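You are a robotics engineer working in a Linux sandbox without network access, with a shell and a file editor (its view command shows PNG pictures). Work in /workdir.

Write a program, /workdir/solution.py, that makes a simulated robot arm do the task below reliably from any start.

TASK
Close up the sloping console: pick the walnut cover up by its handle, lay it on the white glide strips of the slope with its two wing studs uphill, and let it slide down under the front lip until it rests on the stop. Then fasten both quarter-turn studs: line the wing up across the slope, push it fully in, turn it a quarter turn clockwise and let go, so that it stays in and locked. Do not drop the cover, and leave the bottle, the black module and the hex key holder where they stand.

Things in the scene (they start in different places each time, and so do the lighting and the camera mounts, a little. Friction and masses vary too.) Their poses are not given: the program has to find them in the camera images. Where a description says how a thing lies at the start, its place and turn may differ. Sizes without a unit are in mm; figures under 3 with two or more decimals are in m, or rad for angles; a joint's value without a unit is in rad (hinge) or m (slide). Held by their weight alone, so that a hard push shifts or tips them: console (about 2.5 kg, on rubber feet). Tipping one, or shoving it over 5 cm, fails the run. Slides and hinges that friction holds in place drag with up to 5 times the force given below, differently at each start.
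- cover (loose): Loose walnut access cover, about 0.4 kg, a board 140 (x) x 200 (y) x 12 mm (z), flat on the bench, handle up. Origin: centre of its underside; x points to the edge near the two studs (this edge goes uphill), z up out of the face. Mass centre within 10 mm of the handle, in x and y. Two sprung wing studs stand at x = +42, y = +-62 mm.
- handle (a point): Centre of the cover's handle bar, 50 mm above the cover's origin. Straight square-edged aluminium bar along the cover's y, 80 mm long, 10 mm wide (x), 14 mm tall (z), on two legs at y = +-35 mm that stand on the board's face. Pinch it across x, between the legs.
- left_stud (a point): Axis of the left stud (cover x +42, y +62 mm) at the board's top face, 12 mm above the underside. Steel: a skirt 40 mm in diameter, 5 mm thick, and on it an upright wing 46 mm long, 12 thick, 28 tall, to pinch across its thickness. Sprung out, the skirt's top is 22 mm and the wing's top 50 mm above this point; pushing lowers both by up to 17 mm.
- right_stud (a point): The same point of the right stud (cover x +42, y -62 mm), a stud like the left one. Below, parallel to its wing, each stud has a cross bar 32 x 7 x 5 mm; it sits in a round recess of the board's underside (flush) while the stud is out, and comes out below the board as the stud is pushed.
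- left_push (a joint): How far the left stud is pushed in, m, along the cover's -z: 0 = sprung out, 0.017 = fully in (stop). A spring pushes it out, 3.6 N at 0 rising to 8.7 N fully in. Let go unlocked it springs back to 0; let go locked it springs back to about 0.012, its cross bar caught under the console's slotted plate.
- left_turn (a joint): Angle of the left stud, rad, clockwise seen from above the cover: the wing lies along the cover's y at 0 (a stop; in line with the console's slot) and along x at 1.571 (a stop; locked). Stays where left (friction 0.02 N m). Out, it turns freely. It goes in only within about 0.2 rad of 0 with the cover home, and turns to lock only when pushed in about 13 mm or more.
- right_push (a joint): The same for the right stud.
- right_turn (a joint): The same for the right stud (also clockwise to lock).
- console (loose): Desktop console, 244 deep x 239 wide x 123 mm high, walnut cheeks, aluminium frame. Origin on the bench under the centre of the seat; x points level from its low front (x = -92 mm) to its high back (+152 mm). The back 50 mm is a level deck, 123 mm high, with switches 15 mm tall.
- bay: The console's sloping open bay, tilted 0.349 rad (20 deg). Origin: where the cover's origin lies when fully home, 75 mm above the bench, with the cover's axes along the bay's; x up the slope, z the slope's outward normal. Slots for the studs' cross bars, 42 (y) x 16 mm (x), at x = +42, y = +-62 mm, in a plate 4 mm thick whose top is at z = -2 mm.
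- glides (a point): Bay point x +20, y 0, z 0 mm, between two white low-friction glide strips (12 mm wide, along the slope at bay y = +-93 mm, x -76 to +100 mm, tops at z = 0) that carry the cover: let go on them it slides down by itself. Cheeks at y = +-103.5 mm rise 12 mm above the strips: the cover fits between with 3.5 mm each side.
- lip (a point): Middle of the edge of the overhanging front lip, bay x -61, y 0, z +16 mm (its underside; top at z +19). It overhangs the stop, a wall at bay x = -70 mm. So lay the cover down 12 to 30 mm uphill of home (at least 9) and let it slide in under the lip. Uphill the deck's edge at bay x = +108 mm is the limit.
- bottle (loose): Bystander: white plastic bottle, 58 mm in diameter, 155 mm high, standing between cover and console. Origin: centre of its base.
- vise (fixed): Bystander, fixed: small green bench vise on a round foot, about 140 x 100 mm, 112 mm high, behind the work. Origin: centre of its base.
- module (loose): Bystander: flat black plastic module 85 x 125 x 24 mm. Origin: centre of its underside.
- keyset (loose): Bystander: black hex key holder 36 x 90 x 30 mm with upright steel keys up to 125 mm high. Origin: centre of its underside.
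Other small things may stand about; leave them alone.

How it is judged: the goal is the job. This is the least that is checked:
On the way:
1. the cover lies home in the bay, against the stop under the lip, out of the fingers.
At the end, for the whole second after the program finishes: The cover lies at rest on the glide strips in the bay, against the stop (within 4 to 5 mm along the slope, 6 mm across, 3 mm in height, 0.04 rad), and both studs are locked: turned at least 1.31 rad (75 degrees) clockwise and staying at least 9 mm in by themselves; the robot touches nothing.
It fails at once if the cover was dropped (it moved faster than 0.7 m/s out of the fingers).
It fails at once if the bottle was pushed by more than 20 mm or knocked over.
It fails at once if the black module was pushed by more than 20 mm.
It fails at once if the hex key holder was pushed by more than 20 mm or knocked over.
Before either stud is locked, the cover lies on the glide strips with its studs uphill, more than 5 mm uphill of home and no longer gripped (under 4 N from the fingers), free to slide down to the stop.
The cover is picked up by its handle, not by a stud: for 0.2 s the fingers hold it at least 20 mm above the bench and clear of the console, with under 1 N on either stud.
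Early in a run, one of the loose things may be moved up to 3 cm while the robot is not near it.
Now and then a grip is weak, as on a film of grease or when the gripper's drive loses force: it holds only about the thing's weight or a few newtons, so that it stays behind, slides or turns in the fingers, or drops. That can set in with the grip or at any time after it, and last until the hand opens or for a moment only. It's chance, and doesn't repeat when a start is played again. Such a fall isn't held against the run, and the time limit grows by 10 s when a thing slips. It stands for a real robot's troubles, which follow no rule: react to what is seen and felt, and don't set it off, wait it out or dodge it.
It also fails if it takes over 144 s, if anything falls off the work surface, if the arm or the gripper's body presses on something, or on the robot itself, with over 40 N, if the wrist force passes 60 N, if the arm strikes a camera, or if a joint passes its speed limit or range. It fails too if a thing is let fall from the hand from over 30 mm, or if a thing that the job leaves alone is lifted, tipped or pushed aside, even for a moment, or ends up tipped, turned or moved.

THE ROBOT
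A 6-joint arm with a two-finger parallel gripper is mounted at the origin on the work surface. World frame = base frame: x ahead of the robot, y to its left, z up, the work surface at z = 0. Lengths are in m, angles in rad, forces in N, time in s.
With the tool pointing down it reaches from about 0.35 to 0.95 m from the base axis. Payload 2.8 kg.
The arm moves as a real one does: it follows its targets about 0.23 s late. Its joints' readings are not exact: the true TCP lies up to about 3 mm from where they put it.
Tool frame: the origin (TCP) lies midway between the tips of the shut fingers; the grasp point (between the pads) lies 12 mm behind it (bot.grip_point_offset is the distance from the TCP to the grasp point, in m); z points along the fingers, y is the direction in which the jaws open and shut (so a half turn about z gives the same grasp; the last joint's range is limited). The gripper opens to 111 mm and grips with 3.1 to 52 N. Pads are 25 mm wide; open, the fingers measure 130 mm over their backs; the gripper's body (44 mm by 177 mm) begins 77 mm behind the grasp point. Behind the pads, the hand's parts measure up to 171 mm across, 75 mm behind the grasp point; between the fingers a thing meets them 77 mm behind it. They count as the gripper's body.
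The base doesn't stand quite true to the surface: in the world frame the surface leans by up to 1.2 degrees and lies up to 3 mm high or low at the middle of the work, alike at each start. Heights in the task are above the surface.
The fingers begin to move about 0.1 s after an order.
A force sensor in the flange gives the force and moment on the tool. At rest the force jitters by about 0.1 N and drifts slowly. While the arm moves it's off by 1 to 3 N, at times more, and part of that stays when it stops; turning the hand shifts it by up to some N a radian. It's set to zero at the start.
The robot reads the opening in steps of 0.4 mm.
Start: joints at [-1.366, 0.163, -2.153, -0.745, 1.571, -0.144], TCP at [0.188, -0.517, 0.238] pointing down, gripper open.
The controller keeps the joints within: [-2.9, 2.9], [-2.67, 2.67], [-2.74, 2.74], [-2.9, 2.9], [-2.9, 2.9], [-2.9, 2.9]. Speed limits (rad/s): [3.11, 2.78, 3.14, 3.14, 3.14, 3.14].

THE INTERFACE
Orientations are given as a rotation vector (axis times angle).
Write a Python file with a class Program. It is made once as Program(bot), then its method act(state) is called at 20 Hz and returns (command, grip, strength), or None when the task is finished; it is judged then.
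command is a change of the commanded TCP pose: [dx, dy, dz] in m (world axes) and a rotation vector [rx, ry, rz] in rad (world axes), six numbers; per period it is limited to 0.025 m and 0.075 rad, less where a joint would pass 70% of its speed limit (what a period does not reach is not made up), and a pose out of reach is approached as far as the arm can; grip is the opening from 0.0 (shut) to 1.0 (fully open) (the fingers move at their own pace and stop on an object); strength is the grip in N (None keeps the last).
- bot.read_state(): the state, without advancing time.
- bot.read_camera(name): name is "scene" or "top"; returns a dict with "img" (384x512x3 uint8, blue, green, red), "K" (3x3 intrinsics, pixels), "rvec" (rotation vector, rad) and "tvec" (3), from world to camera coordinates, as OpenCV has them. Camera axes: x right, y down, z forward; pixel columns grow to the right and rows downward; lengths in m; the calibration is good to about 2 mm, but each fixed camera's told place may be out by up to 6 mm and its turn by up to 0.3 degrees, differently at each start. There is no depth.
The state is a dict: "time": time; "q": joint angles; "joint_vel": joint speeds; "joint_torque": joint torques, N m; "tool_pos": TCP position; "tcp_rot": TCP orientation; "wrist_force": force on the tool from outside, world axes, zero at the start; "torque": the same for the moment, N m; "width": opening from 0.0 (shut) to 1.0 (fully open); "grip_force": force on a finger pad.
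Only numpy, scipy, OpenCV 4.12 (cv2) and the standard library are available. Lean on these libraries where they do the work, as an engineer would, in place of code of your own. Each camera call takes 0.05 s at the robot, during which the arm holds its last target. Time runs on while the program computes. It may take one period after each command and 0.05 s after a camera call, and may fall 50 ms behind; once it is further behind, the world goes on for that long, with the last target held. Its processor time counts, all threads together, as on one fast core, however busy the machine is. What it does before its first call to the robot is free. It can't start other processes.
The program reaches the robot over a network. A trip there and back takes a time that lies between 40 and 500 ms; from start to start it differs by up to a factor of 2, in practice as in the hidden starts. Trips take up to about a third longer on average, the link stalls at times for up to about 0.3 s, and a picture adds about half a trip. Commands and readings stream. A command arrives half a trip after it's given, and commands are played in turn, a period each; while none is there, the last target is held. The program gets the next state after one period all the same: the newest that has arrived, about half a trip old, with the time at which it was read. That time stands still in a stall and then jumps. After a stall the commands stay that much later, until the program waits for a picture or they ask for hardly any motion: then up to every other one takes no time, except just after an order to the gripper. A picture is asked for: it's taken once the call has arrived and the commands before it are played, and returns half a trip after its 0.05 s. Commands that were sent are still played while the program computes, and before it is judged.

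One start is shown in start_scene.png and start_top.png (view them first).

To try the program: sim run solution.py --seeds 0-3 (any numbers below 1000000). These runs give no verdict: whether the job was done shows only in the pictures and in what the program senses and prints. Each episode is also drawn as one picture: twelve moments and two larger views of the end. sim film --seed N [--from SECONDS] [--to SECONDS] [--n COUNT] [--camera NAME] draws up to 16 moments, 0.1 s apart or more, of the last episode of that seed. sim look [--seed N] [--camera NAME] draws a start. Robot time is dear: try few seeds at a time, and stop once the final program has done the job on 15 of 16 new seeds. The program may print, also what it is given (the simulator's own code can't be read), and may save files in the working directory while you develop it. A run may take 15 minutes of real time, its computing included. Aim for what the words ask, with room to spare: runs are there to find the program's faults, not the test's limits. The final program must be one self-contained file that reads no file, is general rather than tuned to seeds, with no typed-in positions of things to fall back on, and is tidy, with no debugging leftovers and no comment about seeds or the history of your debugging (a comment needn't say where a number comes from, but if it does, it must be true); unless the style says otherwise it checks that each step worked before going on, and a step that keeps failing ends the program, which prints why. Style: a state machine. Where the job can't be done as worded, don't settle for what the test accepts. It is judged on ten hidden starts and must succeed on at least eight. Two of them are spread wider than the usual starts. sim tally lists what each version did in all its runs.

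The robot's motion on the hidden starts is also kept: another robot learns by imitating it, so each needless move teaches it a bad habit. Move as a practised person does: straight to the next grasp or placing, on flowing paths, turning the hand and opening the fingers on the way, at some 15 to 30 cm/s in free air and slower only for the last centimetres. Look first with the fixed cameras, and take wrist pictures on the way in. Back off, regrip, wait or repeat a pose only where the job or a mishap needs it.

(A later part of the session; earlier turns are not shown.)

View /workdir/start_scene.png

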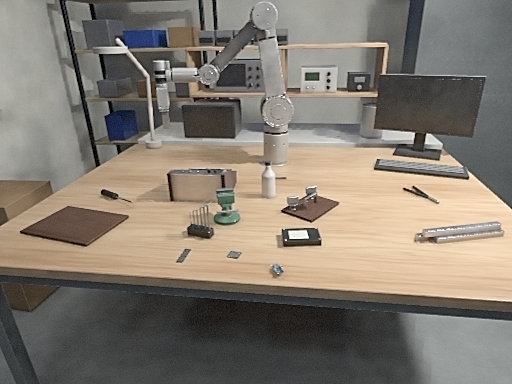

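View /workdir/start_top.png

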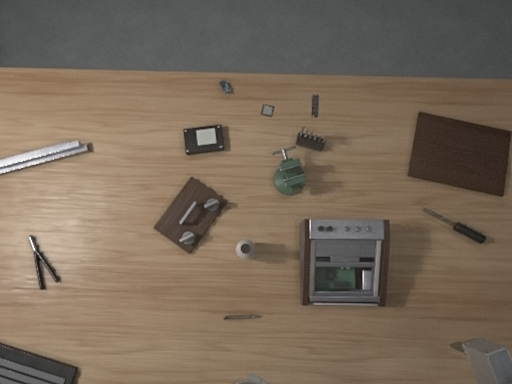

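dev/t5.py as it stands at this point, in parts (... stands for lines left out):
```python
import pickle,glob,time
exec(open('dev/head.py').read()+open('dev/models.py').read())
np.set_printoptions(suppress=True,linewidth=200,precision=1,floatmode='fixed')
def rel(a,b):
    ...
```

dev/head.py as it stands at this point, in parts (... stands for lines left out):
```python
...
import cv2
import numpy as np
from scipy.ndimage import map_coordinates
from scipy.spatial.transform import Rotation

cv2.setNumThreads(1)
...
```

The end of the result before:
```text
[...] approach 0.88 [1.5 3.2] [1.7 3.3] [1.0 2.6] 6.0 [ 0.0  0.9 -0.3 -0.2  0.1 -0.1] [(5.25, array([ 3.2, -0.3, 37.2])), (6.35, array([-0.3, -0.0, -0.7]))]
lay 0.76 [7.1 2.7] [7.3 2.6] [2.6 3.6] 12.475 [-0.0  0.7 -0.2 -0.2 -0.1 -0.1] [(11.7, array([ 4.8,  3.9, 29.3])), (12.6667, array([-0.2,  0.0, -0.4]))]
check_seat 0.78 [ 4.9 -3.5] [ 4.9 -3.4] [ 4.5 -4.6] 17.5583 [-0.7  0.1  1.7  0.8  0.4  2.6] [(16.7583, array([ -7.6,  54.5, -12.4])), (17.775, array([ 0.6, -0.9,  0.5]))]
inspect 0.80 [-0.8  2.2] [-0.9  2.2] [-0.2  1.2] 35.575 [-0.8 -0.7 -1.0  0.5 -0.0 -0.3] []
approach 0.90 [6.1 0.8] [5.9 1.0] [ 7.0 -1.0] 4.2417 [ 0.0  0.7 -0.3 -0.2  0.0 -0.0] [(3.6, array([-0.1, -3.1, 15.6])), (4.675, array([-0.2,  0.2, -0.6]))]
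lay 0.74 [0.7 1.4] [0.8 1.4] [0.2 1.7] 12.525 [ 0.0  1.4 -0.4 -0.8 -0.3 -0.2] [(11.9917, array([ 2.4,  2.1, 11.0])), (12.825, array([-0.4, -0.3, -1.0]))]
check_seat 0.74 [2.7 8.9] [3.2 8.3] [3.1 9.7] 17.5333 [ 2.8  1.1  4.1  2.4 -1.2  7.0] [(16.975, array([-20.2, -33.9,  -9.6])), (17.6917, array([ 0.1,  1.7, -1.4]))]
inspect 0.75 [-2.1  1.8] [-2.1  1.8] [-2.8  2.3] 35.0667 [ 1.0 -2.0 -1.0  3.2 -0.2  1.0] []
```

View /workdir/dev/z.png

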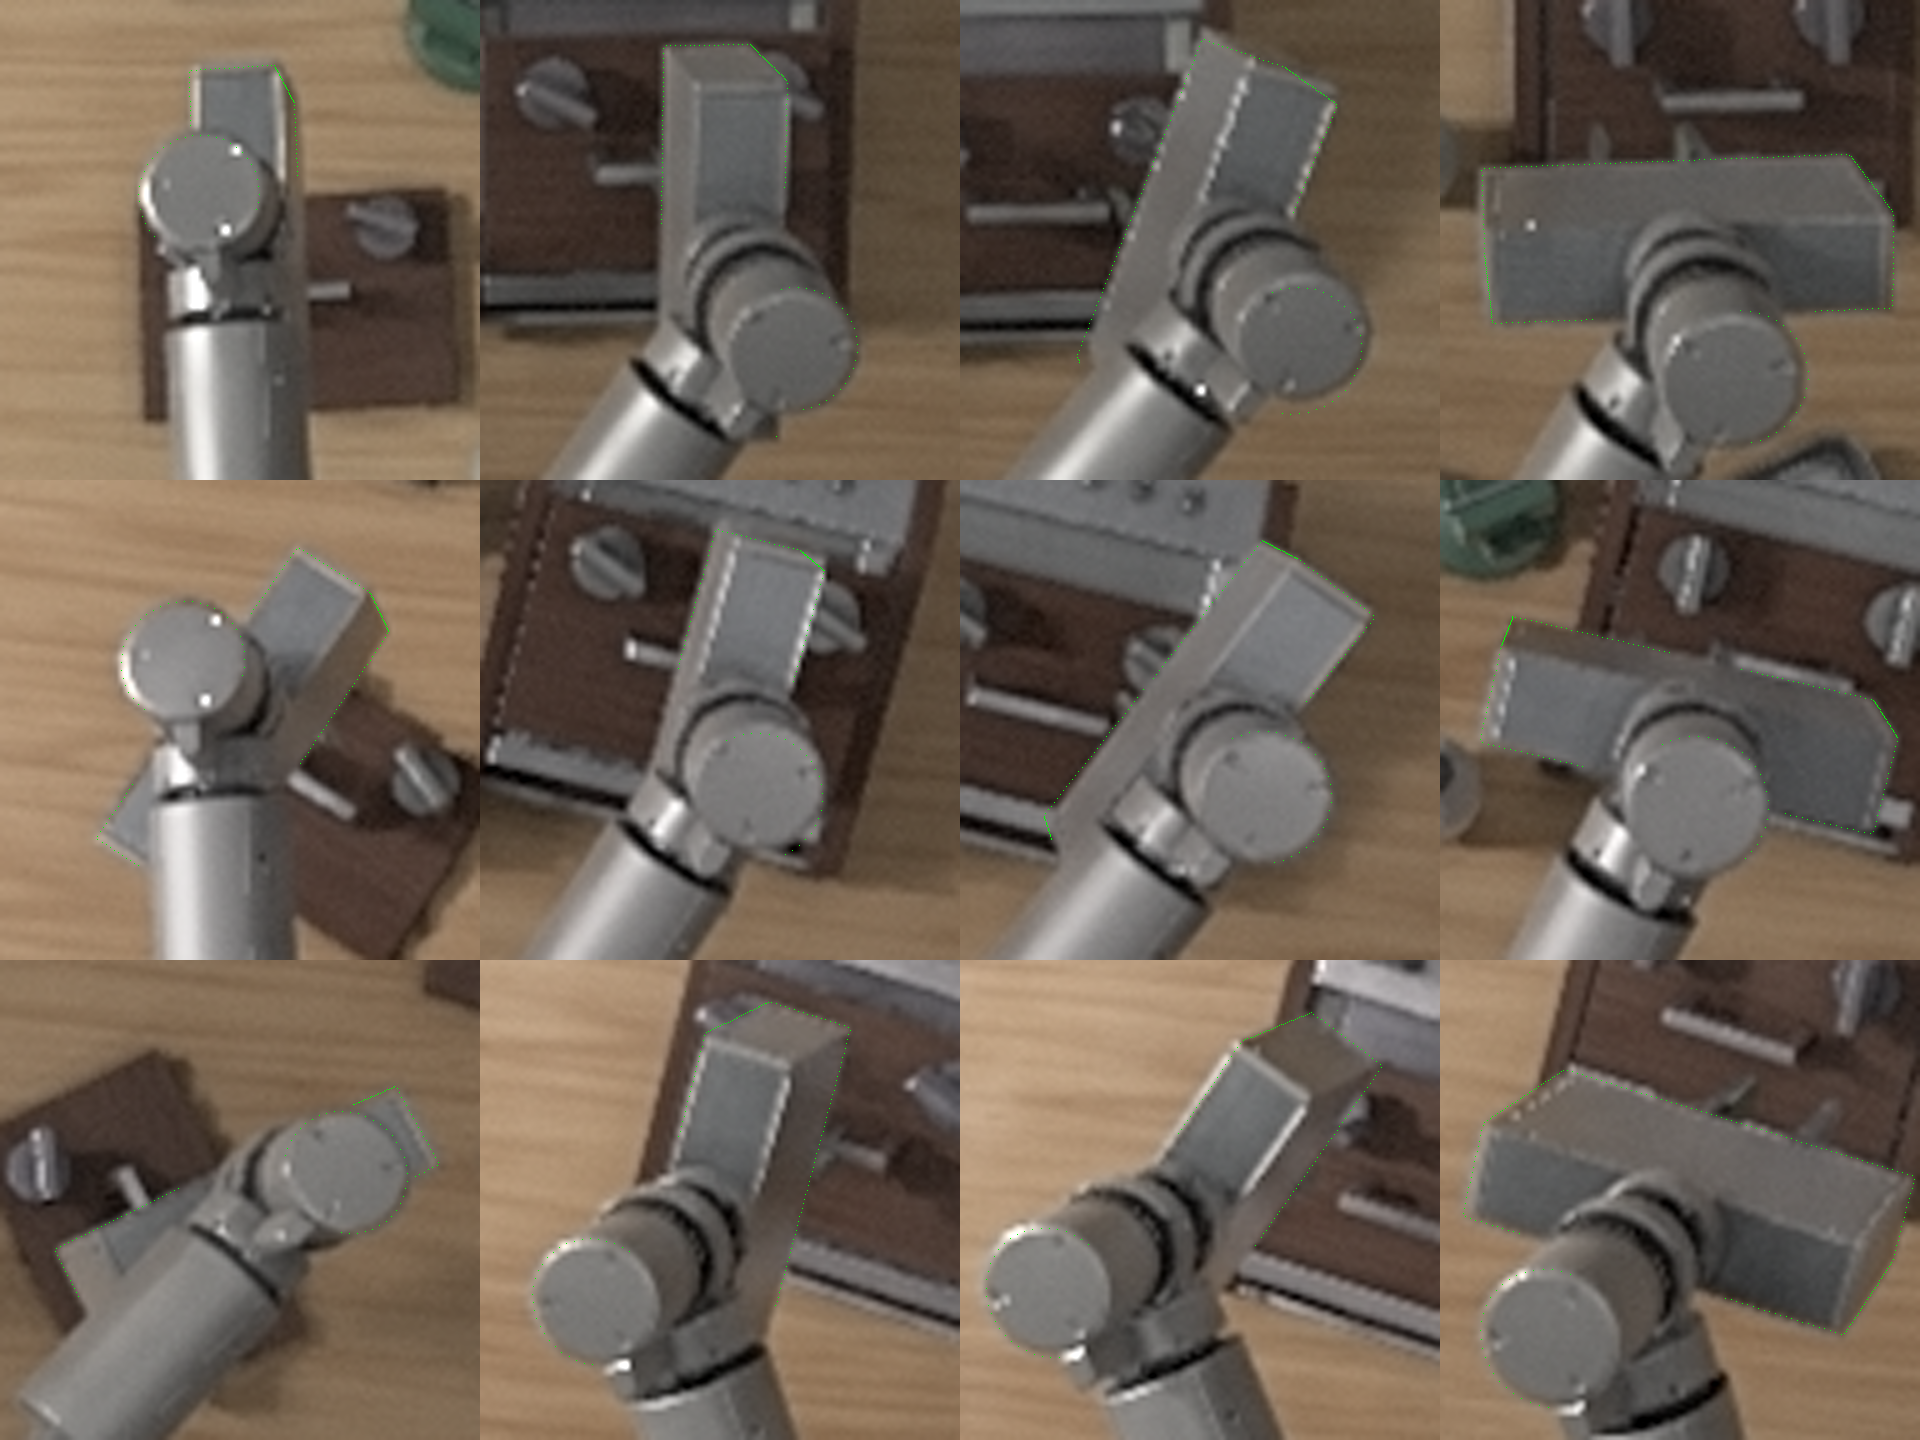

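```bash
cd /workdir; cat > dev/t9.py <<'E'
import pickle,sys,glob
sys.path.insert(0,'.')
from solution import *
np.set_printoptions(suppress=True,precision=1,floatmode='fixed',linewidth=220)
log,shots,fits=pickle.load(open(glob.glob('data/r*340227.pkl')[0],'rb'))
for l in log:
    st=l[1]
    if 6.8<st['time']<8.3: print(l[0],round(st['time'],2),st['tool_pos']*1e3,round(st['width']*111,1),round(st['grip_force'],1),round(l[5],1))
for f in sorted(glob.glob('data/r*.pkl'))[2:]:
    log,shots,fits=pickle.load(open(f,'rb'))
    K=[Pose(x[2],R=x[3]) for x in fits if x[0]=='console' and shots[x[1]][1]=='approach'][-1]
    n,ph,s,st=shots[-1];v=View(s);c=Pose(fits[-1][2],R=fits[-1][3]);m=arm_mask(v,st,hand_of(st))
    e=cover_edges(v,c,{1:1.55,-1:1.55},{1:12,-1:12},True);z=e[:,2]*1e3
    L=[l for l in log if l[0]=='lay'];i=[k for k,l in enumerate(L) if l[5]>L[25][5]+3.5 and k>25][0]
    print([((K@BAY).inv()(refine(v,c,e[k],m,SLIDE)[0].p)*1e3)[:2] for k in(z>56,(z<56)&(z>13),z<13)],K.p[:2]*1e3,'land %.1f'%L[i][6][2],[round(float(max(l[5] for l in log if l[0]==p)),0) for p in('pick','lay','fasten')])
E
python3 dev/t9.py; python3 dev/plot.py 354172 690535 978878 755094
```

View /workdir/dev/z.png

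```text
pick 6.85 [ 520.5 -141.3   38.0] 15.6 0.0 -0.1
carry 6.9 [ 520.4 -141.2   37.9] 10.0 35.3 2.6
carry 6.95 [ 520.5 -141.3   37.9] 10.0 35.0 3.3
carry 6.98 [ 520.6 -141.2   37.9] 10.0 35.0 5.0
carry 7.03 [ 520.6 -141.3   37.9] 10.0 35.0 6.2
carry 7.08 [ 520.6 -141.2   37.8] 10.0 35.0 3.7
carry 7.13 [ 520.6 -141.3   37.8] 10.0 35.0 4.9
carry 7.14 [ 520.6 -141.3   37.8] 10.0 35.0 5.0
carry 7.19 [ 520.6 -141.3   37.8] 10.0 35.0 5.2
carry 7.24 [ 520.6 -141.3   37.7] 10.0 35.0 5.0
carry 7.29 [ 520.6 -141.3   37.7] 10.0 35.0 5.4
carry 7.4 [ 520.5 -141.2   37.6] 10.0 35.0 5.5
carry 7.45 [ 520.5 -141.2   37.5] 10.0 35.0 5.3
carry 7.52 [ 520.5 -141.2   37.5] 10.0 35.0 5.1
carry 7.57 [ 520.5 -141.2   37.5] 10.0 35.0 4.8
carry 7.62 [ 520.5 -141.2   37.5] 10.0 35.0 2.9
carry 7.62 [ 520.4 -141.2   37.5] 10.0 35.0 1.4
carry 7.67 [ 519.6 -140.8   37.6] 10.0 35.0 -4.0
carry 7.72 [ 518.4 -140.3   38.9] 10.0 35.0 -5.3
carry 7.78 [ 518.2 -140.2   43.4] 10.0 35.0 -6.0
carry 7.84 [ 518.7 -140.4   53.3] 10.0 35.0 -4.9
carry 7.89 [ 518.7 -140.4   62.7] 9.6 35.0 -4.1
carry 7.93 [ 518.4 -140.3   71.4] 9.6 35.0 -4.2
approach 7.97 [ 517.9 -140.1   80.8] 6.0 0.0 -1.2
approach 8.03 [ 518.1 -140.1   93.4] 2.0 0.0 -1.8
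approach 8.07 [ 518.7 -140.4  106.9] 0.8 0.0 -0.7
approach 8.13 [ 519.4 -140.7  123.0] 0.4 0.0 0.3
approach 8.18 [ 519.8 -140.9  136.9] 0.4 0.0 0.3
approach 8.23 [ 520.2 -141.0  150.7] 0.4 0.0 -1.1
approach 8.28 [ 520.6 -140.7  164.3] 0.4 0.0 -1.0
[array([1.4, 1.7]), array([1.6, 1.6]), array([0.8, 1.7])] [458.0 235.7] land 36.4 [2.0, 23.0, 21.0]
[array([ 2.3, -3.6]), array([ 2.1, -3.5]), array([ 0.6, -3.5])] [ 503.3 -176.9] land 35.9 [0.0, 22.0, 23.0]
[array([ 1.7, -0.9]), array([ 0.8, -1.3]), array([-4.4, -1.2])] [ 555.3 -238.9] land 35.8 [2.0, 24.0, 21.0]
[array([1.8, 1.2]), array([1.9, 0.8]), array([2.8, 0.9])] [467.2 261.7] land 36.5 [1.0, 24.0, 27.0]
[array([ 1.5, -0.5]), array([ 1.5, -0.5]), array([-1.1, -0.5])] [ 524.0 -315.7] land 36.3 [2.0, 25.0, 21.0]
[array([1.3, 3.3]), array([2.5, 3.2]), array([1.2, 3.1])] [504.9 343.2] land 36.8 [2.0, 24.0, 23.0]
[array([ 3.6, -2.0]), array([ 2.8, -2.0]), array([ 2.6, -2.0])] [ 582.2 -174.5] land 37.6 [2.0, 26.0, 27.0]
[array([1.5, 0.8]), array([1.4, 0.6]), array([0.2, 0.6])] [471.6 334.2] land 36.6 [1.0, 25.0, 23.0]
```

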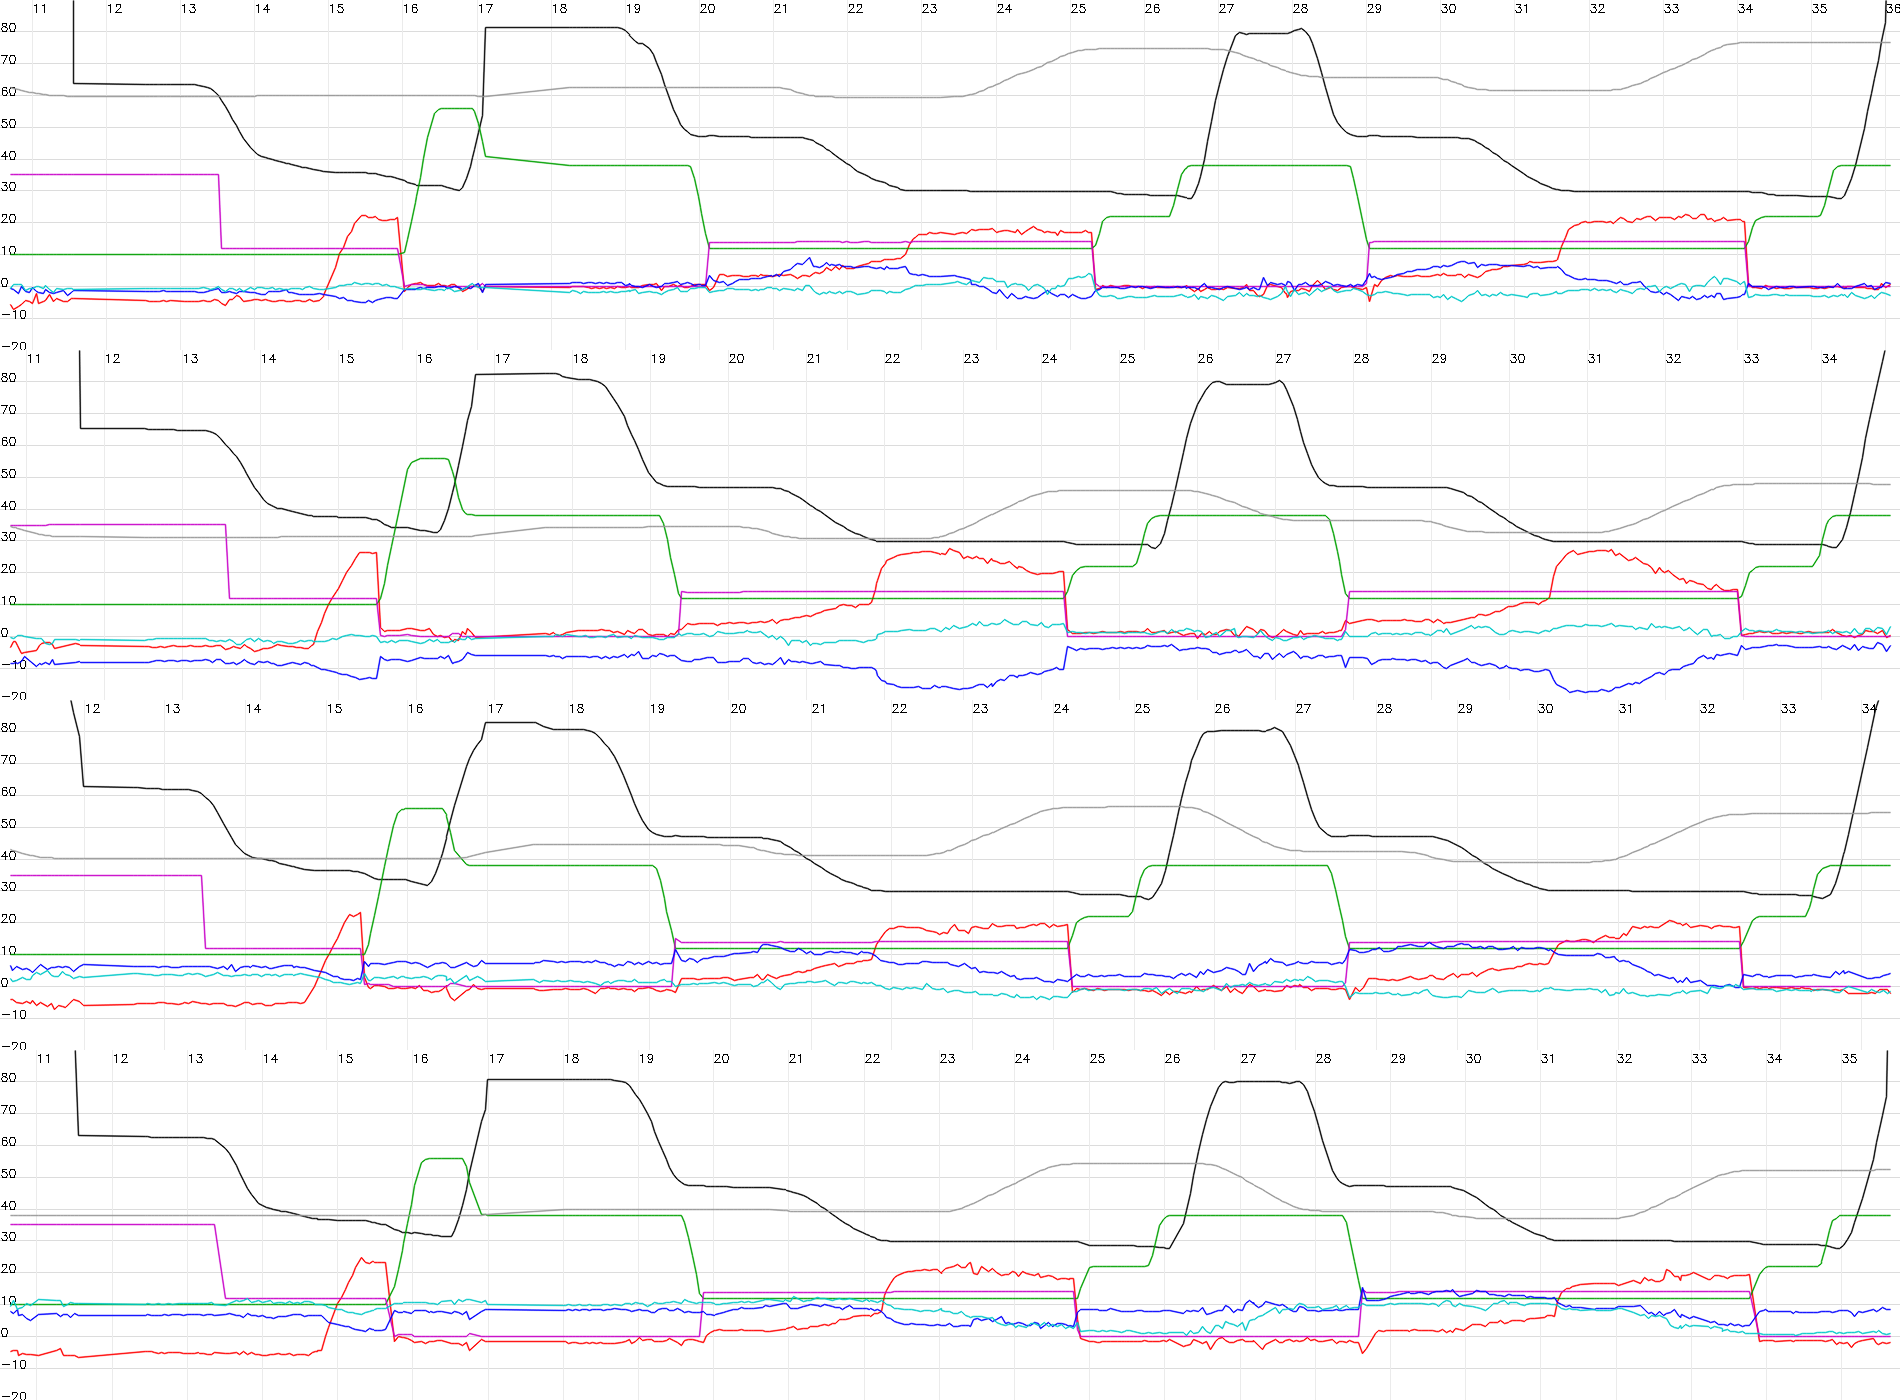

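```bash
cd /workdir; python3 - <<'E'
s=open('dev/models.py').read()
s=s.replace("view.shade(links), 8 * MM)","view.shade(links), 2.5 * MM)").replace("edges, nothing, span), edges, nothing, SLIDE, (2, 1.5, 1.5))","edges, nothing, span, step=1.5),\n                  edges, nothing, SLIDE, (2, 1.5, 1.2))")
i=s.index("def fit_cover")
s=s[:i]+'''def fit_cover(view, guess, hidden, span, studs, in_bay, turns=(-0.06, 0, 0.06)):
    """The cover's pose in the plane of a guess; with a single turn given, only its place."""
    pose = align(view, guess, cover_edges(view, guess, studs, in_bay), hidden, span, turns, 3 + span // 60)
    edges = cover_edges(view, pose, studs, in_bay)
    return refine(view, pose, edges, hidden, SLIDE_AND_TURN if len(turns) > 1 else SLIDE)


# What can carry a cover that lies askew, in the bay's frame: glides, cheeks, lip, deck edge.
RESTS = np.vstack([line(a, b, ANY)[:, :3]
                   for loop in (box(-76, 100, -93, 93, 0), box(-90, 108, -104, 104, 12),
                                box(-90, 108, -119, 119, 12), box(-76, -62, -103, 103, 19))
                   for a, b in zip(loop, np.roll(loop, -1, axis=0))])


def lying_on(bay, cover):
    """The cover's pose when it has sunk as far as the console lets it; None if it would tip off."""
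    off = bay.inv() @ cover
    level = Pose((*off.p[:2], 0), (0, 0, off.yaw))
    x, y, z = level.inv()(RESTS).T
    under = (abs(x) < 68 * MM) & (abs(y) < 100 * MM)
    plane = linprog([1, 0, 0], -np.c_[np.ones(len(x)), x, y][under], -z[under], bounds=(None, None))
    if not plane.success:
        return None
    height, along, across = plane.x
    return bay @ level @ Pose((0, 0, height), (np.arctan(across), -np.arctan(along), 0))


def fit_cover_askew(view, bay, hidden, studs):
    """The cover's pose somewhere on top of the console, tilted by what it lies on."""
    pose, agreement = fit_cover(view, bay @ at(x=20, z=12), hidden, 88, studs, True, np.arange(-6, 7) * 0.1)
    for _ in range(2):
        guess = lying_on(bay, pose)
        if guess is None:
            return pose, 0.0
        pose, agreement = fit_cover(view, guess, hidden, 9, studs, True)
    return pose, agreement
'''
s=s.replace('''def wing_frame(side, angle):
    """A stud (side +1 left, -1 right) turned clockwise by `angle`, in the cover's frame."""
    return at(STUD_X, side * STUD_Y, yaw=-angle)
''','''class Stud:
    """What is believed of one stud."""

    def __init__(self, name, side):
        self.name, self.side = name, side
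        self.angle = 0.4        # rad clockwise; a middling guess until it is seen
        self.depth = 0          # mm that it stays in

    def frame(self, angle, pushed=0):
        """The stud turned and pushed in so far, in the cover's frame."""
        return at(STUD_X, self.side * STUD_Y, -pushed, -angle)
''')
s=s.replace("def cover_edges(view, pose, wings, depths, in_bay):","def cover_edges(view, pose, studs, in_bay):").replace("    studs = view.shade([])\n    for side, angle in wings.items():\n        stud = wing_frame(side, angle) @ at(z=-depths[side])\n        skirt, wing = stud(ring(0, 0, 20, 33)), stud(box(","    steel = view.shade([])\n    for stud in studs:\n        frame = stud.frame(stud.angle, stud.depth)\n        skirt, wing = frame(ring(0, 0, 20, 33)), frame(box(").replace("studs |= view","steel |= view").replace("else DARK, studs)","else DARK, steel)").replace(", which are turned and pushed in as given.",", in the cover's frame.")
s=s.replace("def wing_angle(view, cover, side, depth=0):","def wing_angle(view, cover, stud):").replace("shows best, with the stud `depth` mm in.","shows best.").replace("WING_TOP - depth), []","WING_TOP), []").replace("cover @ wing_frame(side, angle), sides","cover @ stud.frame(angle, stud.depth), sides")
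open('dev/models.py','w').write(s)
s=open('dev/head.py').read()
s=s.replace("from scipy.spatial","from scipy.optimize import linprog\nfrom scipy.spatial")
open('dev/head.py','w').write(s)

s=open('dev/ctrl.py').read()
s=s.replace('''def yaw_choices(''','''def elbow_room(hand):
    """How far the fourth joint stays from the shoulder, m."""
    wrist = hand([0, 0, WRIST_TO_TCP])
    radius = np.hypot(*wrist[:2])
    pitch = -np.arcsin(hand.R[:2, 2] @ wrist[:2] / radius)
    return np.hypot(np.sqrt(radius ** 2 - ARM_OFFSET ** 2) - LINKS[2] * np.cos(pitch),
                    wrist[2] - LINKS[2] * np.sin(pitch) - SHOULDER_HEIGHT)


def yaw_choices(''').replace('''controller's 2.9
''','''controller's 2.9
LEAST_ELBOW_ROOM = 0.175                        # m; the elbow's limit is at 0.165
''')
s=s[:s.index("# ------------------------------------------------------------- state machine")]+'''# ------------------------------------------------------------- state machine

# Heights of the TCP over the cover's underside, mm.
HANDLE_GRIP, WING_GRIP, OVER_STUDS, HANDLE_LOOK, DRAWN_BACK = 35, 46, 80, 90, 125
CLEARANCE = 195         # mm over the bench for whatever travels: the bottle is 155 high
HOVER = 28              # mm, the held cover over the glide strips
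LAY_UPHILL = 19         # mm from home
HANDLE_WIDTH, WING_WIDTH = 10, 12               # mm
OPEN, OPEN_WIDE = 46, 56                        # mm; wide leaves the handle room to slide down
CARRY_GRIP, LAY_GRIP, STUD_GRIP = 35, 12, 14    # N
LINED_UP, TURNED = 0.03, 1.55                   # rad, just off the stud's two stops
LOCKED, CAUGHT = 1.35, 0.5                      # rad: passes as locked; clear of the slot
GOOD_FIT = 0.5          # least share of edges that agree with a pose
MAX_TRIES = 4


class Failure(Exception):
    """The job cannot go on."""


class Program:
    """Each state is a generator that yields once a period and returns the next state.

    The job:  survey -> approach -> pick -> carry -> lay -> check_seat -> fasten (twice) -> inspect
    Mishaps:  stand_back -> survey, and inspect -> pick, seat or fasten

    Poses are kept as the camera shows them; `shift` takes them to the arm's readings.
    """

    def __init__(self, bot):
        self.bot = bot
        self.state = self.motion = None
        self.forces = deque(maxlen=3)           # along the fingers; pressing is positive
        self.opening, self.strength = FULL_OPENING, CARRY_GRIP
        self.shift = np.zeros(3)
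        self.cover = self.console = None
        self.studs = [Stud("left", 1), Stud("right", -1)]
        self.pick_yaw = self.lay_yaw = None
        self.tries = Counter()
        self.machine = self.run()

    def act(self, state):
        self.take_in(state)
        self.motion = self.motion or Motion(state)
        if next(self.machine, "finished") == "finished":
            return None
        return self.motion.command(), self.opening / FULL_OPENING, self.strength

    def run(self):
        step = self.survey
        try:
            while step:
                step = yield from step()
            print("The cover is home and both studs are locked.")
        except Failure as why:
            print(f"Gave up: {why}.")

    def retry(self, step, why):
        """Go on with `step`, unless this mishap has come too often."""
        self.tries[why] += 1
        if self.tries[why] >= MAX_TRIES:
            raise Failure(f"{why}, {MAX_TRIES} times")
        print(f"{self.state['time']:.1f} s: {why}.")
        return step

    # ---- what is felt and known

    def take_in(self, state):
        self.state = state
        self.forces.append(state["wrist_force"] @ hand_of(state).R[:, 2])

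    @property
    def force(self):
        return np.median(self.forces)

    @property
    def width(self):
        return self.state["width"] * FULL_OPENING

    @property
    def hand(self):
        """Where the hand was at the newest reading."""
        return hand_of(self.state).moved(-self.shift)

    @property
    def aim(self):
        """Where the hand is being sent."""
        return pose_at(self.motion.goal).moved(-self.shift)

    @property
    def bay(self):
        return self.console @ BAY

    def in_bay(self, pose):
        """A pose's place in the bay's frame, mm."""
        return self.bay.inv()(pose.p) / MM

    def over_console(self, pose):
        return bool(np.all(abs(self.in_bay(pose)[:2]) < (140, 110)))

    def holds(self, thickness):
        return abs(self.width - thickness) < 2.5

    def is_home(self):
        return self.in_bay(self.cover)[0] < 3.7 and abs((self.bay.inv() @ self.cover).yaw) < 0.03

    def open_studs(self):
        """Those still to lock; first the one that the hand can stand over without hiding the cover."""
        unlocked = [stud for stud in self.studs if not (stud.depth and stud.angle > LOCKED)]
        return sorted(unlocked, key=lambda stud: -stud.side * self.console.p[1])

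    # ---- moves

    def move(self, hand, speed, yaw=None, sweep=False, until=None):
        """Run the goal to a hand pose; True if `until` came true on the way."""
        target = coordinates(hand.moved(self.shift), self.motion.goal[5] if yaw is None else yaw)
        for goal in self.motion.leg(target, speed, sweep):
            if until and until():
                return True
            self.motion.goal = goal
            yield
        return False

    def wait(self, seconds, until=None):
        for _ in range(round(seconds / PERIOD)):
            if until and until():
                return True
            yield
        return False

    def finish_move(self, settle=0.0, until=None):
        """Play out the smoothing, and let the arm catch up for `settle` seconds."""
        return (yield from self.wait((len(Motion.WINDOW) - 2) * PERIOD + settle, until))

    def nearest(self, yaws):
        if not yaws:
            raise Failure("the last joint cannot turn far enough")
        return min(yaws, key=lambda yaw: abs(yaw - self.motion.goal[5]))

    def rise(self):
        """Draw the fingers straight up out of the cover's fittings."""
        short = OVER_STUDS - self.in_bay(self.aim)[2]
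        if short > 10:
            yield from self.move(self.aim @ at(z=short), 0.12)

    def hop_to_stud(self):
        """Go above the next stud, with the jaws across its wing."""
        stud = self.open_studs()[0]
        lined_up = yaw_choices(self.cover @ stud.frame(0) @ at(z=WING_GRIP), np.pi / 2)
        yield from self.rise()
        self.opening = OPEN
        yield from self.move(self.cover @ stud.frame(stud.angle) @ at(z=OVER_STUDS), BRISK,
                             self.nearest([yaw - stud.angle for yaw in lined_up]))

    def pinch(self, thickness, strength):
        """Shut the fingers; True once they hold something of this thickness firmly."""
        def firm():
            return self.holds(thickness) and self.state["grip_force"] > 0.6 * strength

        for _ in range(2):
            self.opening, self.strength = 0, strength
            yield from self.wait(1.8, lambda: firm() or self.width < thickness - 3)
            if firm() or not self.holds(thickness):
                break
            self.opening = thickness + 10       # the drive is weak: take a new grip
            yield from self.wait(1.5, lambda: self.width > thickness + 5)
        return firm()

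    def let_go(self):
        self.opening = OPEN_WIDE
        yield from self.wait(0.5)

    # ---- pictures

    def look(self, settle):
        """Come to rest and take a picture."""
        yield from self.finish_move(settle)
        view = View(self.bot.read_camera("top"))
        self.take_in(self.bot.read_state())
        at_rest = abs(self.state["joint_vel"]).max() < 0.01
        if at_rest and np.linalg.norm(self.state["tool_pos"] - self.motion.sent[:3]) > 5 * MM:
            self.motion = Motion(self.state)    # the controller cut a move short
        return view

    def calibrate(self, view, seen):
        """Set `shift`, a level one, so that the TCP is where the camera shows it."""
        error = self.state["tool_pos"] - seen
        ray = seen - view.camera.inv().p
        self.shift = error - ray * error[2] / ray[2]

    def find_hand(self, view):
        seen, agreement = fit_hand(view, self.state, self.hand, 9 if self.shift.any() else 15)
        if agreement > 0.4:
            self.calibrate(view, seen.p)

    def hidden(self, view):
        return arm_mask(view, self.state, self.hand)

    def check_deck(self, view):
        """Follow the console if it has moved; only its deck shows beside the cover."""
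        console, agreement = fit_console(view, self.console, self.hidden(view), 36, DECK_EDGES)
        if agreement > 0.85 and np.linalg.norm(console.p - self.console.p) > 3 * MM:
            self.console = console

    def find_on_glides(self, view):
        """True if the cover is seen on the glide strips, between the cheeks."""
        cover, agreement = fit_cover(view, self.bay @ at(x=12), self.hidden(view), 27,
                                     self.studs, True, (-0.03, 0, 0.03))
        x, y, _ = self.in_bay(cover)
        if agreement < GOOD_FIT or x < -3 or abs(y) > 5.5 or abs((self.bay.inv() @ cover).yaw) > 0.05:
            return False
        self.cover = cover
        return True

    def read_wings(self, view):
        for stud in self.studs:
            stud.angle = wing_angle(view, self.cover, stud)
            if stud.angle < CAUGHT:
                stud.depth = 0

    # ---- states

    def survey(self):
        """With the arm out of the way, find the console and the cover."""
        view = View(self.bot.read_camera("top"))
        hidden = self.hidden(view)
        if self.console is None:
            guess = search(view, CONSOLE_PLAN, 90, np.radians(np.arange(-60, 61, 6)))
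            console, agreement = fit_console(view, guess, hidden, 15)
            if agreement < GOOD_FIT:
                yield
                return self.retry(self.survey, "the console was not found")
            self.console = console
        guess = search(view, COVER_PLAN, 20, np.radians(np.arange(0, 360, 10)))
        cover, agreement = fit_cover(view, guess, hidden, 12, self.studs, False)
        if agreement < GOOD_FIT or self.over_console(cover):
            cover, agreement = fit_cover_askew(view, self.bay, hidden, self.studs)
            return self.retry(self.inspect if agreement > GOOD_FIT else self.stand_back,
                              "the cover does not lie flat on the bench")
        self.cover = cover
        self.read_wings(view)
        return self.approach

    def plan_yaws(self):
        """Choose the way round for the hand that needs the least turning, studs included."""
        lay = self.bay @ at(LAY_UPHILL, 0, HANDLE_GRIP)
        turn = self.bay.yaw - self.cover.yaw
        at_studs = yaw_choices(self.bay @ at(STUD_X, 0, WING_GRIP), np.pi / 2)
        plans = [(abs(a - self.motion.goal[5]) / 2 + abs(b - a) + abs(c - b), a, b)
                 for a in yaw_choices(self.cover @ at(z=HANDLE_GRIP))
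                 for b in yaw_choices(lay) if abs(wrap(b - a - turn)) < 1
                 for c in at_studs]
        if not plans:
            raise Failure("the last joint cannot turn the cover into the bay")
        _, self.pick_yaw, self.lay_yaw = min(plans)

    def approach(self):
        """Swing over the handle and look again, since things may have been moved."""
        self.plan_yaws()
        over = self.cover @ at(z=HANDLE_LOOK)
        self.opening = OPEN
        if np.linalg.norm((over.p - self.aim.p)[:2]) > 0.05:
            yield from self.move(at_height(over, CLEARANCE + 10), FAST, self.pick_yaw, sweep=True)
        yield from self.move(over, 0.22, self.pick_yaw)
        view = yield from self.look(0.45)
        self.find_hand(view)
        console, agreement = fit_console(view, self.console, self.hidden(view), 36)
        if agreement > 0.7:
            self.console = console
        cover, agreement = fit_cover(view, self.cover, self.hidden(view), 36, self.studs, False,
                                     np.arange(-3, 4) * 0.06)
        if agreement < GOOD_FIT:
            return self.retry(self.stand_back, "the cover is not under the hand")
        self.cover = cover
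        return self.pick

    def pick(self):
        """Straddle the handle and pinch it."""
        yield from self.move(self.cover @ at(z=OVER_STUDS), BRISK, self.pick_yaw)
        yield from self.move(self.cover @ at(z=HANDLE_GRIP), 0.1)
        yield from self.finish_move()
        if not (yield from self.pinch(HANDLE_WIDTH, CARRY_GRIP)):
            yield from self.let_go()
            return self.retry(self.inspect if self.over_console(self.cover) else self.approach,
                              "the fingers got no hold of the handle")
        return self.carry

    def carry(self):
        """Up, over the bottle and down to just above the bay."""
        def lost():
            return self.width < HANDLE_WIDTH - 4

        hover = self.bay @ at(LAY_UPHILL, 0, HOVER + HANDLE_GRIP)
        if self.over_console(self.cover):
            legs = [(self.aim @ at(z=HOVER), NEAR, None), (hover, NEAR, self.lay_yaw)]
        else:
            legs = [(at_height(self.aim, CLEARANCE + HANDLE_GRIP), FAST, None),
                    (at_height(hover, CLEARANCE + HANDLE_GRIP), FAST, self.lay_yaw),
                    (hover.moved((0, 0, 0.012)), 0.2, None), (hover, NEAR, None)]
        for pose, speed, yaw in legs:
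            if (yield from self.move(pose, speed, yaw, sweep=True, until=lost)):
                return self.after_slip()
        return self.lay

    def after_slip(self):
        """Look for the cover where the hand was when it emptied."""
        if self.over_console(self.hand):
            step = self.inspect
        elif np.linalg.norm((self.hand.p - self.cover.p)[:2]) < 0.03:
            step = self.approach
        else:
            step = self.stand_back
        return self.retry(step, "the cover slipped from the fingers")

    def lay(self):
        """Line the cover up with the bay by eye, lower it until it rests, and let it slide."""
        view = yield from self.look(0.45)
        if self.width < HANDLE_WIDTH - 4:
            return self.after_slip()
        self.find_hand(view)
        self.check_deck(view)
        grasp = pose_at(coordinates(self.hand, self.bay.yaw))
        seen, agreement = fit_cover(view, grasp @ at(z=-HANDLE_GRIP), self.hidden(view), 12,
                                    self.studs, True, (0,))
        off_centre = 0
        if agreement > GOOD_FIT:
            # The jaws centre the handle and were aimed at its middle: a second witness to the hand's place.
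            across, along, _ = grasp.inv()(seen.p)
            hand_error = (0.75 * across, np.clip(0.25 * along, -MM, MM), 0)
            self.calibrate(view, grasp(hand_error))
            off_centre = (along - hand_error[1]) / MM

        def held(height):
            return self.bay @ at(LAY_UPHILL, -off_centre, HANDLE_GRIP + height)

        def rests():
            return self.force > hanging + 5

        self.strength = LAY_GRIP
        yield from self.move(held(HOVER - 4), 0.04)
        yield from self.move(held(16), 0.05)
        hanging = self.force
        yield from self.move(held(4), 0.05)
        landed = (yield from self.move(held(-10), 0.004, until=rests)) or (yield from self.wait(1, rests))
        self.motion.halt()
        yield from self.let_go()
        self.cover = self.bay
        return self.check_seat if landed else self.retry(self.inspect, "the cover was not felt to land")

    def check_seat(self):
        """From above the first stud, see that the cover slid home."""
        yield from self.hop_to_stud()
        view = yield from self.look(0.2)
        if not (self.find_on_glides(view) and self.is_home()):
            return self.retry(self.inspect, "the cover was not seen home")
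        return self.fasten

    def fasten(self):
        """Pinch a wing, line it up, push it in, turn it, and feel whether it stays in."""
        stud = self.open_studs()[0]
        seat = self.bay @ at(y=np.clip(self.in_bay(self.cover)[1], -3.5, 3.5))
        bottom = STUD_STROKE + 1                # the arm and the pads give about a millimetre

        def grip(angle, pushed, downhill=0.0):
            return seat @ at(x=-downhill) @ stud.frame(angle, pushed) @ at(z=WING_GRIP)

        def jammed():
            return self.force > free + 14 and WING_GRIP - self.in_bay(self.hand)[2] < 12

        def on_stop():
            return self.force > free + 11 and WING_GRIP - self.in_bay(self.hand)[2] > 14

        def pried():
            return self.width > WING_WIDTH + 3 and self.state["grip_force"] > 0.5

        yield from self.move(grip(stud.angle, stud.depth), NEAR)
        yield from self.finish_move()
        self.opening, self.strength = 0, STUD_GRIP
        yield from self.wait(1.5, lambda: self.width < OPEN - 12)
        free = self.force
        if not (yield from self.pinch(WING_WIDTH, STUD_GRIP)):
            yield from self.let_go()
            return self.retry(self.inspect, f"the fingers got no hold of the {stud.name} wing")

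        angle = stud.angle if stud.depth else LINED_UP      # a caught stud is not turned back
        yield from self.move(grip(angle, stud.depth), NEAR)
        for pushed, speed, patience in ((13, 0.018, 0), (bottom, 0.012, 1.5), (bottom + 1, 0.012, 1.3)):
            if ((yield from self.move(grip(angle, pushed), speed, until=jammed))
                    or (yield from self.wait(patience, lambda: jammed() or on_stop()))):
                break
        if not on_stop():
            self.motion.halt()
            yield from self.let_go()
            return self.retry(self.inspect, f"the {stud.name} stud did not go in")

        # Leaning a little downhill keeps the cover on its stop.  A wing that lags pries the jaws apart.
        stud.depth = STUD_CAUGHT
        yaw = self.motion.goal[5] - (TURNED - angle)
        lags = ((yield from self.move(grip(TURNED, pushed, downhill=0.7), NEAR, yaw, until=pried))
                or (yield from self.finish_move(0.25, pried)))
        if not lags:
            self.opening = WING_WIDTH + 12
            yield from self.wait(1.8, lambda: pried() or self.width > WING_WIDTH + 10)
        if pried():
            yield from self.let_go()
            return self.retry(self.inspect, f"the {stud.name} wing did not turn with the fingers")

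        # Unless it is caught, the stud now springs up against the fingertips.
        yield from self.wait(0.15)
        stud.angle, self.opening = TURNED, OPEN
        if self.force > free + 2.7:
            stud.depth = 0
            return self.retry(self.inspect, f"the {stud.name} stud sprang out")
        if not self.open_studs():
            return self.inspect
        yield from self.hop_to_stud()
        return self.fasten

    def inspect(self):
        """Draw back, see how the cover and the wings lie, and put right what is amiss."""
        self.opening = OPEN
        yield from self.rise()
        back = self.bay @ at(0, 0, DRAWN_BACK, (self.bay.inv() @ self.aim).yaw)
        back = back @ at(z=max(0, self.in_bay(self.aim)[2] - DRAWN_BACK))
        while elbow_room(back.moved(self.shift)) < LEAST_ELBOW_ROOM:
            back = back.moved(back.p * (0.01, 0.01, 0))
        yield from self.move(back, BRISK, self.nearest(yaw_choices(back)))
        view = yield from self.look(0.2)
        self.check_deck(view)
        on_glides = self.find_on_glides(view)
        if not on_glides:
            if any(stud.depth for stud in self.studs):
                return self.retry(self.inspect, "the fastened cover is not seen in the bay")
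            self.cover, agreement = fit_cover_askew(view, self.bay, self.hidden(view), self.studs)
            if agreement < GOOD_FIT:
                return self.retry(self.stand_back, "the cover is not on the console")
        self.read_wings(view)
        if not on_glides:
            self.plan_yaws()
            return self.retry(self.pick, "the cover lies askew on the console")
        if not self.is_home():
            return self.retry(self.seat, "the cover is short of its stop")
        if not self.open_studs():
            return None
        yield from self.hop_to_stud()
        return self.retry(self.fasten, f"the {self.open_studs()[0].name} stud is still open")

    def seat(self):
        """Draw a cover that stopped short down to its stop, by the handle."""
        grasp = self.cover @ at(z=HANDLE_GRIP)
        yield from self.move(self.cover @ at(z=OVER_STUDS), BRISK, self.nearest(yaw_choices(grasp)))
        yield from self.move(grasp, NEAR)
        yield from self.finish_move()
        if (yield from self.pinch(HANDLE_WIDTH, LAY_GRIP)):
            yield from self.move(self.bay @ at(0, self.in_bay(grasp)[1], HANDLE_GRIP), 0.02)
            yield from self.finish_move()
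        yield from self.let_go()
        return self.inspect

    def stand_back(self):
        """Swing the arm aside so that the camera sees what was under it."""
        self.opening = OPEN
        up = at_height(self.aim, CLEARANCE + HANDLE_GRIP)
        if self.aim.p[2] < up.p[2] - 0.01:
            yield from self.move(up, FAST)
        bearing = np.arctan2(self.hand.p[1], self.hand.p[0])
        swing = bearing - np.copysign(0.9, bearing) - np.arctan2(up.p[1], up.p[0])
        yaw = self.motion.goal[5] + swing
        yield from self.move(Pose(at(yaw=swing)(up.p), (0, 0, yaw)), FAST, yaw, sweep=True)
        yield from self.finish_move(0.2)
        yield from self.wait(1.5, lambda: np.linalg.norm(self.hand.p - self.aim.p) < 5 * MM)
        return self.survey
'''
s=s.replace('''def last_joint(''','''def at_height(pose, height):
    """The same pose, raised or lowered to `height` mm over the bench."""
    return pose.moved((0, 0, height * MM - BENCH.inv()(pose.p)[2]))


def last_joint(''')
open('dev/ctrl.py','w').write(s)
s=open('dev/models.py').read()
s=s.replace("above the bench: its pose and its score.","above the bench, as a pose on the bench.").replace("@ Pose(-centre), score","@ Pose(-centre)").replace("    score, yaw, corner = max(matches)","    _, yaw, corner = max(matches)")
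open('dev/models.py','w').write(s)
s=open('dev/wrap.py').read()
s=s.replace("tuple(s.wings.values())","tuple(x.angle for x in s.studs)")
open('dev/wrap.py','w').write(s)
E
cat > dev/faults.py <<'E'


_L=Program
class Program(_L):
    done=False
    def move(s,hand,speed,yaw=None,sweep=False,until=None):
        if not s.done:
            if FAULT=='cheek' and s.phase=='lay': hand=hand@at(y=9)
            if FAULT=='skew' and s.phase=='lay': hand=hand@at(x=8,y=-25,z=10,yaw=.2)
            if FAULT=='jam' and s.phase=='fasten' and speed<.02: hand=hand@at(yaw=-.6)
            if FAULT=='halfturn' and s.phase=='fasten' and yaw is not None and until: hand=hand@at(yaw=.7); yaw+=.7
            if FAULT=='noturn' and s.phase=='fasten' and yaw is not None and until: hand=hand@at(yaw=1.5); yaw+=1.5
            if FAULT=='uphill' and s.phase=='fasten' and yaw is not None and until: hand=hand.moved(s.bay.R[:,0]*.0065)
        return (yield from super().move(hand,speed,yaw,sweep,until))
    def act(s,st):
        r=super().act(st)
        if s.phase in('inspect','stand_back') or s.tries: s.done=True
        if r and not s.done:
            if FAULT=='weak' and s.phase=='fasten' and s.opening==0 and s.in_bay(s.aim)[2]<45: return r[0],r[1],3.1
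            if FAULT=='weakturn' and s.phase=='fasten' and s.opening==0 and any(x.depth for x in s.studs): return r[0],r[1],3.1
            if FAULT=='drop' and s.phase=='carry' and np.linalg.norm((s.aim.p-s.cover.p)[:2])>.08:
                s.n=getattr(s,'n',0)+1
                if s.n<8: return r[0],.3,r[2]
        return r
E
cat >> dev/build.sh <<'E'
for f in cheek skew jam halfturn noturn uphill weak weakturn drop; do (cat dev/logged.py; echo "FAULT='$f'"; cat dev/faults.py) > dev/f_$f.py; done
E
sh dev/build.sh; (sim run dev/f_cheek.py --seeds 20;  sim run dev/f_jam.py --seeds 21; sim run dev/f_noturn.py --seeds 22; sim run dev/f_weakturn.py --seeds 23; sim run dev/f_drop.py --seeds 9) | grep -v '^ *$'
```

```text
seed 20: ran (40.14 s, 5.39 s of it while the program computed)
  peaks (forces smoothed over 0.04 s; joint_speed as a share of its limit): {'wrist_N': 26.87, 'joint_speed': 0.28}
  printed:
    /workdir/data/r1799219293412899516.pkl
      0.0 survey    console [-2.1 -2.5  0.7] 0.96   cover [-3.1 -0.5  1.1] 0.81
      0.0 approach    hand [ 1.0 -2.0 -0.0] 0.69   console [-0.0 -0.0  0.0] 0.96   cover [ 2.2 21.4  0.4] 0.73
      6.1 pick 
      8.4 carry 
     11.7 lay    hand [-1.8 -4.6 -0.7] 0.78   console [ 0.0 -0.1  0.2] 1.00   cover [ 0.0 -4.0  0.0] 0.89
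     15.7 check_seat    cover [-4.4  7.7  0.9] 0.8918.0 s: the cover was not seen home.
     18.0 inspect    console [ 0.1 -0.3  0.2] 0.95   cover [-4.5  7.7  0.9] 0.90   cover [-8.4 10.9  0.5] 0.9019.8 s: the cover is not on the console.
     wings 0.45 0.35 
     19.8 stand_back 
     23.5 survey    cover [-14.8   3.8  -1.3] 0.22   cover [-8.3 10.7  0.7] 0.9023.5 s: the cover does not lie flat on the bench.
     23.5 stand_back 
     28.0 survey    cover [-14.8   4.0  -1.3] 0.22   cover [-8.2 10.8  0.6] 0.8828.0 s: the cover does not lie flat on the bench.
     28.0 stand_back 
     32.4 survey    cover [-14.8   3.8  -1.4] 0.22   cover [-8.3 10.9  0.8] 0.8932.4 s: the cover does not lie flat on the bench.
     32.4 stand_back 
     36.9 survey    cover [-14.7   3.8  -1.2] 0.22   cover [-8.2 10.9  0.6] 0.88Gave up: the cover does not lie flat on the bench, 4 times.
seed 20 drawn, picture: /workdir/pics/film_57_20.png
1 run
seed 21: ran (34.64 s, 0.74 s of it while the program computed)
  peaks (forces smoothed over 0.04 s; joint_speed as a share of its limit): {'wrist_N': 25.25, 'joint_speed': 0.43}
  printed:
    /workdir/data/r1799219334261564073.pkl
      0.0 survey    console [-2.8  3.9 -5.8] 0.95   cover [-3.6  0.9 -4.6] 0.92
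      0.0 approach    hand [ 3.8  2.3 -0.0] 0.82   console [ 0.0 -0.1  0.0] 0.95   cover [-0.4  0.2  0.2] 0.98
      4.4 pick 
      6.5 carry 
      9.8 lay    hand [2.1 3.3 0.5] 0.81   console [20.7  3.1  0.1] 0.99   cover [ 0.9 -1.5  0.0] 0.58
     14.3 check_seat    cover [-11.0   2.7  -0.8] 0.72
     16.4 fasten 
     24.2 fasten 
     30.8 inspect    console [-0.0 -0.0 -0.0] 0.99   cover [-11.0   2.9  -0.3] 0.95 wings 1.50 1.50 The cover is home and both studs are locked.
seed 21 drawn, picture: /workdir/pics/film_58_21.png
1 run
seed 22: ran (49.03 s, 0.78 s of it while the program computed)
  peaks (forces smoothed over 0.04 s; joint_speed as a share of its limit): {'wrist_N': 25.73, 'joint_speed': 0.54}
  printed:
    /workdir/data/r1799219368026806074.pkl
      0.0 survey    console [-3.9 -1.3  4.2] 0.93   cover [ 2.3  2.9 -2.0] 0.91
      0.0 approach    hand [-0.9 -3.6 -0.0] 0.81   console [-0.2 -0.2 -0.0] 0.93   cover [ -5.2 -14.8   0.0] 0.82
      5.6 pick 
      7.9 carry 
     11.1 lay    hand [-1.8 -1.0 -0.7] 0.70   console [ 0.0 -0.0  0.0] 0.99   cover [0.3 0.2 0.0] 0.69
     15.7 check_seat    cover [-11.1  -0.8  -0.1] 0.86
     17.9 fasten 25.0 s: the right wing did not turn with the fingers.
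     25.0 inspect    console [ 0.2  0.1 -0.0] 0.97   cover [-11.5  -0.3  -0.4] 0.7728.0 s: the right stud is still open.
     wings 0.25 0.05 
     28.0 fasten 
     37.8 fasten 
     45.1 inspect    console [ 0.2  0.1 -0.0] 0.97   cover [-10.9  -0.8  -0.2] 0.91 wings 1.50 1.55 The cover is home and both studs are locked.
seed 22 drawn, picture: /workdir/pics/film_59_22.png
1 run
seed 23: ran (30.74 s, 0.86 s of it while the program computed)
  peaks (forces smoothed over 0.04 s; joint_speed as a share of its limit): {'wrist_N': 33.4, 'joint_speed': 0.39}
  printed:
    /workdir/data/r1799219408012912964.pkl
      0.0 survey    console [-3.1  5.2 -5.3] 0.90   cover [-0.8 -2.5  2.5] 0.81
      0.0 approach    hand [-0.4 -7.8 -0.1] 0.81   console [-11.6 -11.8   0.0] 0.91   cover [ 0.2 -0.0  0.2] 0.84
      4.9 pick 
      7.0 carry 
      9.7 lay    hand [3.8 2.3 1.2] 0.76   console [-0.5 -0.9  0.3] 0.99   cover [-1.8 -2.2  0.0] 0.62
     14.3 check_seat    cover [-11.3   0.8   0.2] 0.72
     16.5 fasten 22.3 s: the left wing did not turn with the fingers.
     22.3 inspect    console [ -3.7 -14.8   1.9] 0.95   cover [-28.2  -0.2   0.2] 0.3624.6 s: the fastened cover is not seen in the bay.
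     wings 0.00 0.60 
     24.6 inspect    console [ -5.1 -20.4   2.1] 0.99   cover [-28.4   3.6   0.8] 0.3426.2 s: the fastened cover is not seen in the bay.
     wings 0.00 0.60 
     26.2 inspect    console [ -5.0 -20.8   2.0] 1.00   cover [24.6  5.0 -0.1] 0.2727.6 s: the fastened cover is not seen in the bay.
     wings 0.00 0.60 
     27.6 inspect    console [ -5.4 -22.2   2.5] 1.00   cover [24.6  5.2 -0.2] 0.25Gave up: the fastened cover is not seen in the bay, 4 times.
seed 23 drawn, picture: /workdir/pics/film_60_23.png
1 run
seed 9: ran (51.88 s, 1.12 s of it while the program computed)
  peaks (forces smoothed over 0.04 s; joint_speed as a share of its limit): {'wrist_N': 28.71, 'joint_speed': 0.53}
  printed:
    /workdir/data/r1799219439323416219.pkl
      0.0 survey    console [-1.7 -3.9  1.8] 0.99   cover [2.3 3.6 1.7] 0.90
      0.0 approach    hand [ 9.5  1.0 -0.1] 0.74   console [-0.0 -0.1  0.0] 1.00   cover [ -5.8 -22.8  -0.2] 0.94
      6.1 pick 
      8.5 carry 10.8 s: the cover slipped from the fingers.
     10.8 stand_back 
     13.1 survey    cover [ 3.2 -1.4  0.7] 0.92
     13.1 approach    hand [-0.6 -1.2 -0.0] 0.75   console [-0.0  0.1 -0.1] 0.99   cover [ 0.0 -0.0 -0.1] 0.90
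     18.6 pick 
     21.0 carry 
     24.2 lay    hand [-3.9  1.2 -1.3] 0.69   console [-0.5  0.5 -0.1] 1.00   cover [1.0 2.0 0.0] 0.86
     28.3 check_seat    cover [-11.2  -1.4  -0.1] 0.86
     30.7 fasten 
     39.6 fasten 
     47.5 inspect    console [-0.4  0.5 -0.1] 1.00   cover [-10.7  -2.5   0.2] 0.94 wings 1.57 1.57 The cover is home and both studs are locked.
seed 9 drawn, picture: /workdir/pics/film_61_9.png
1 run
```

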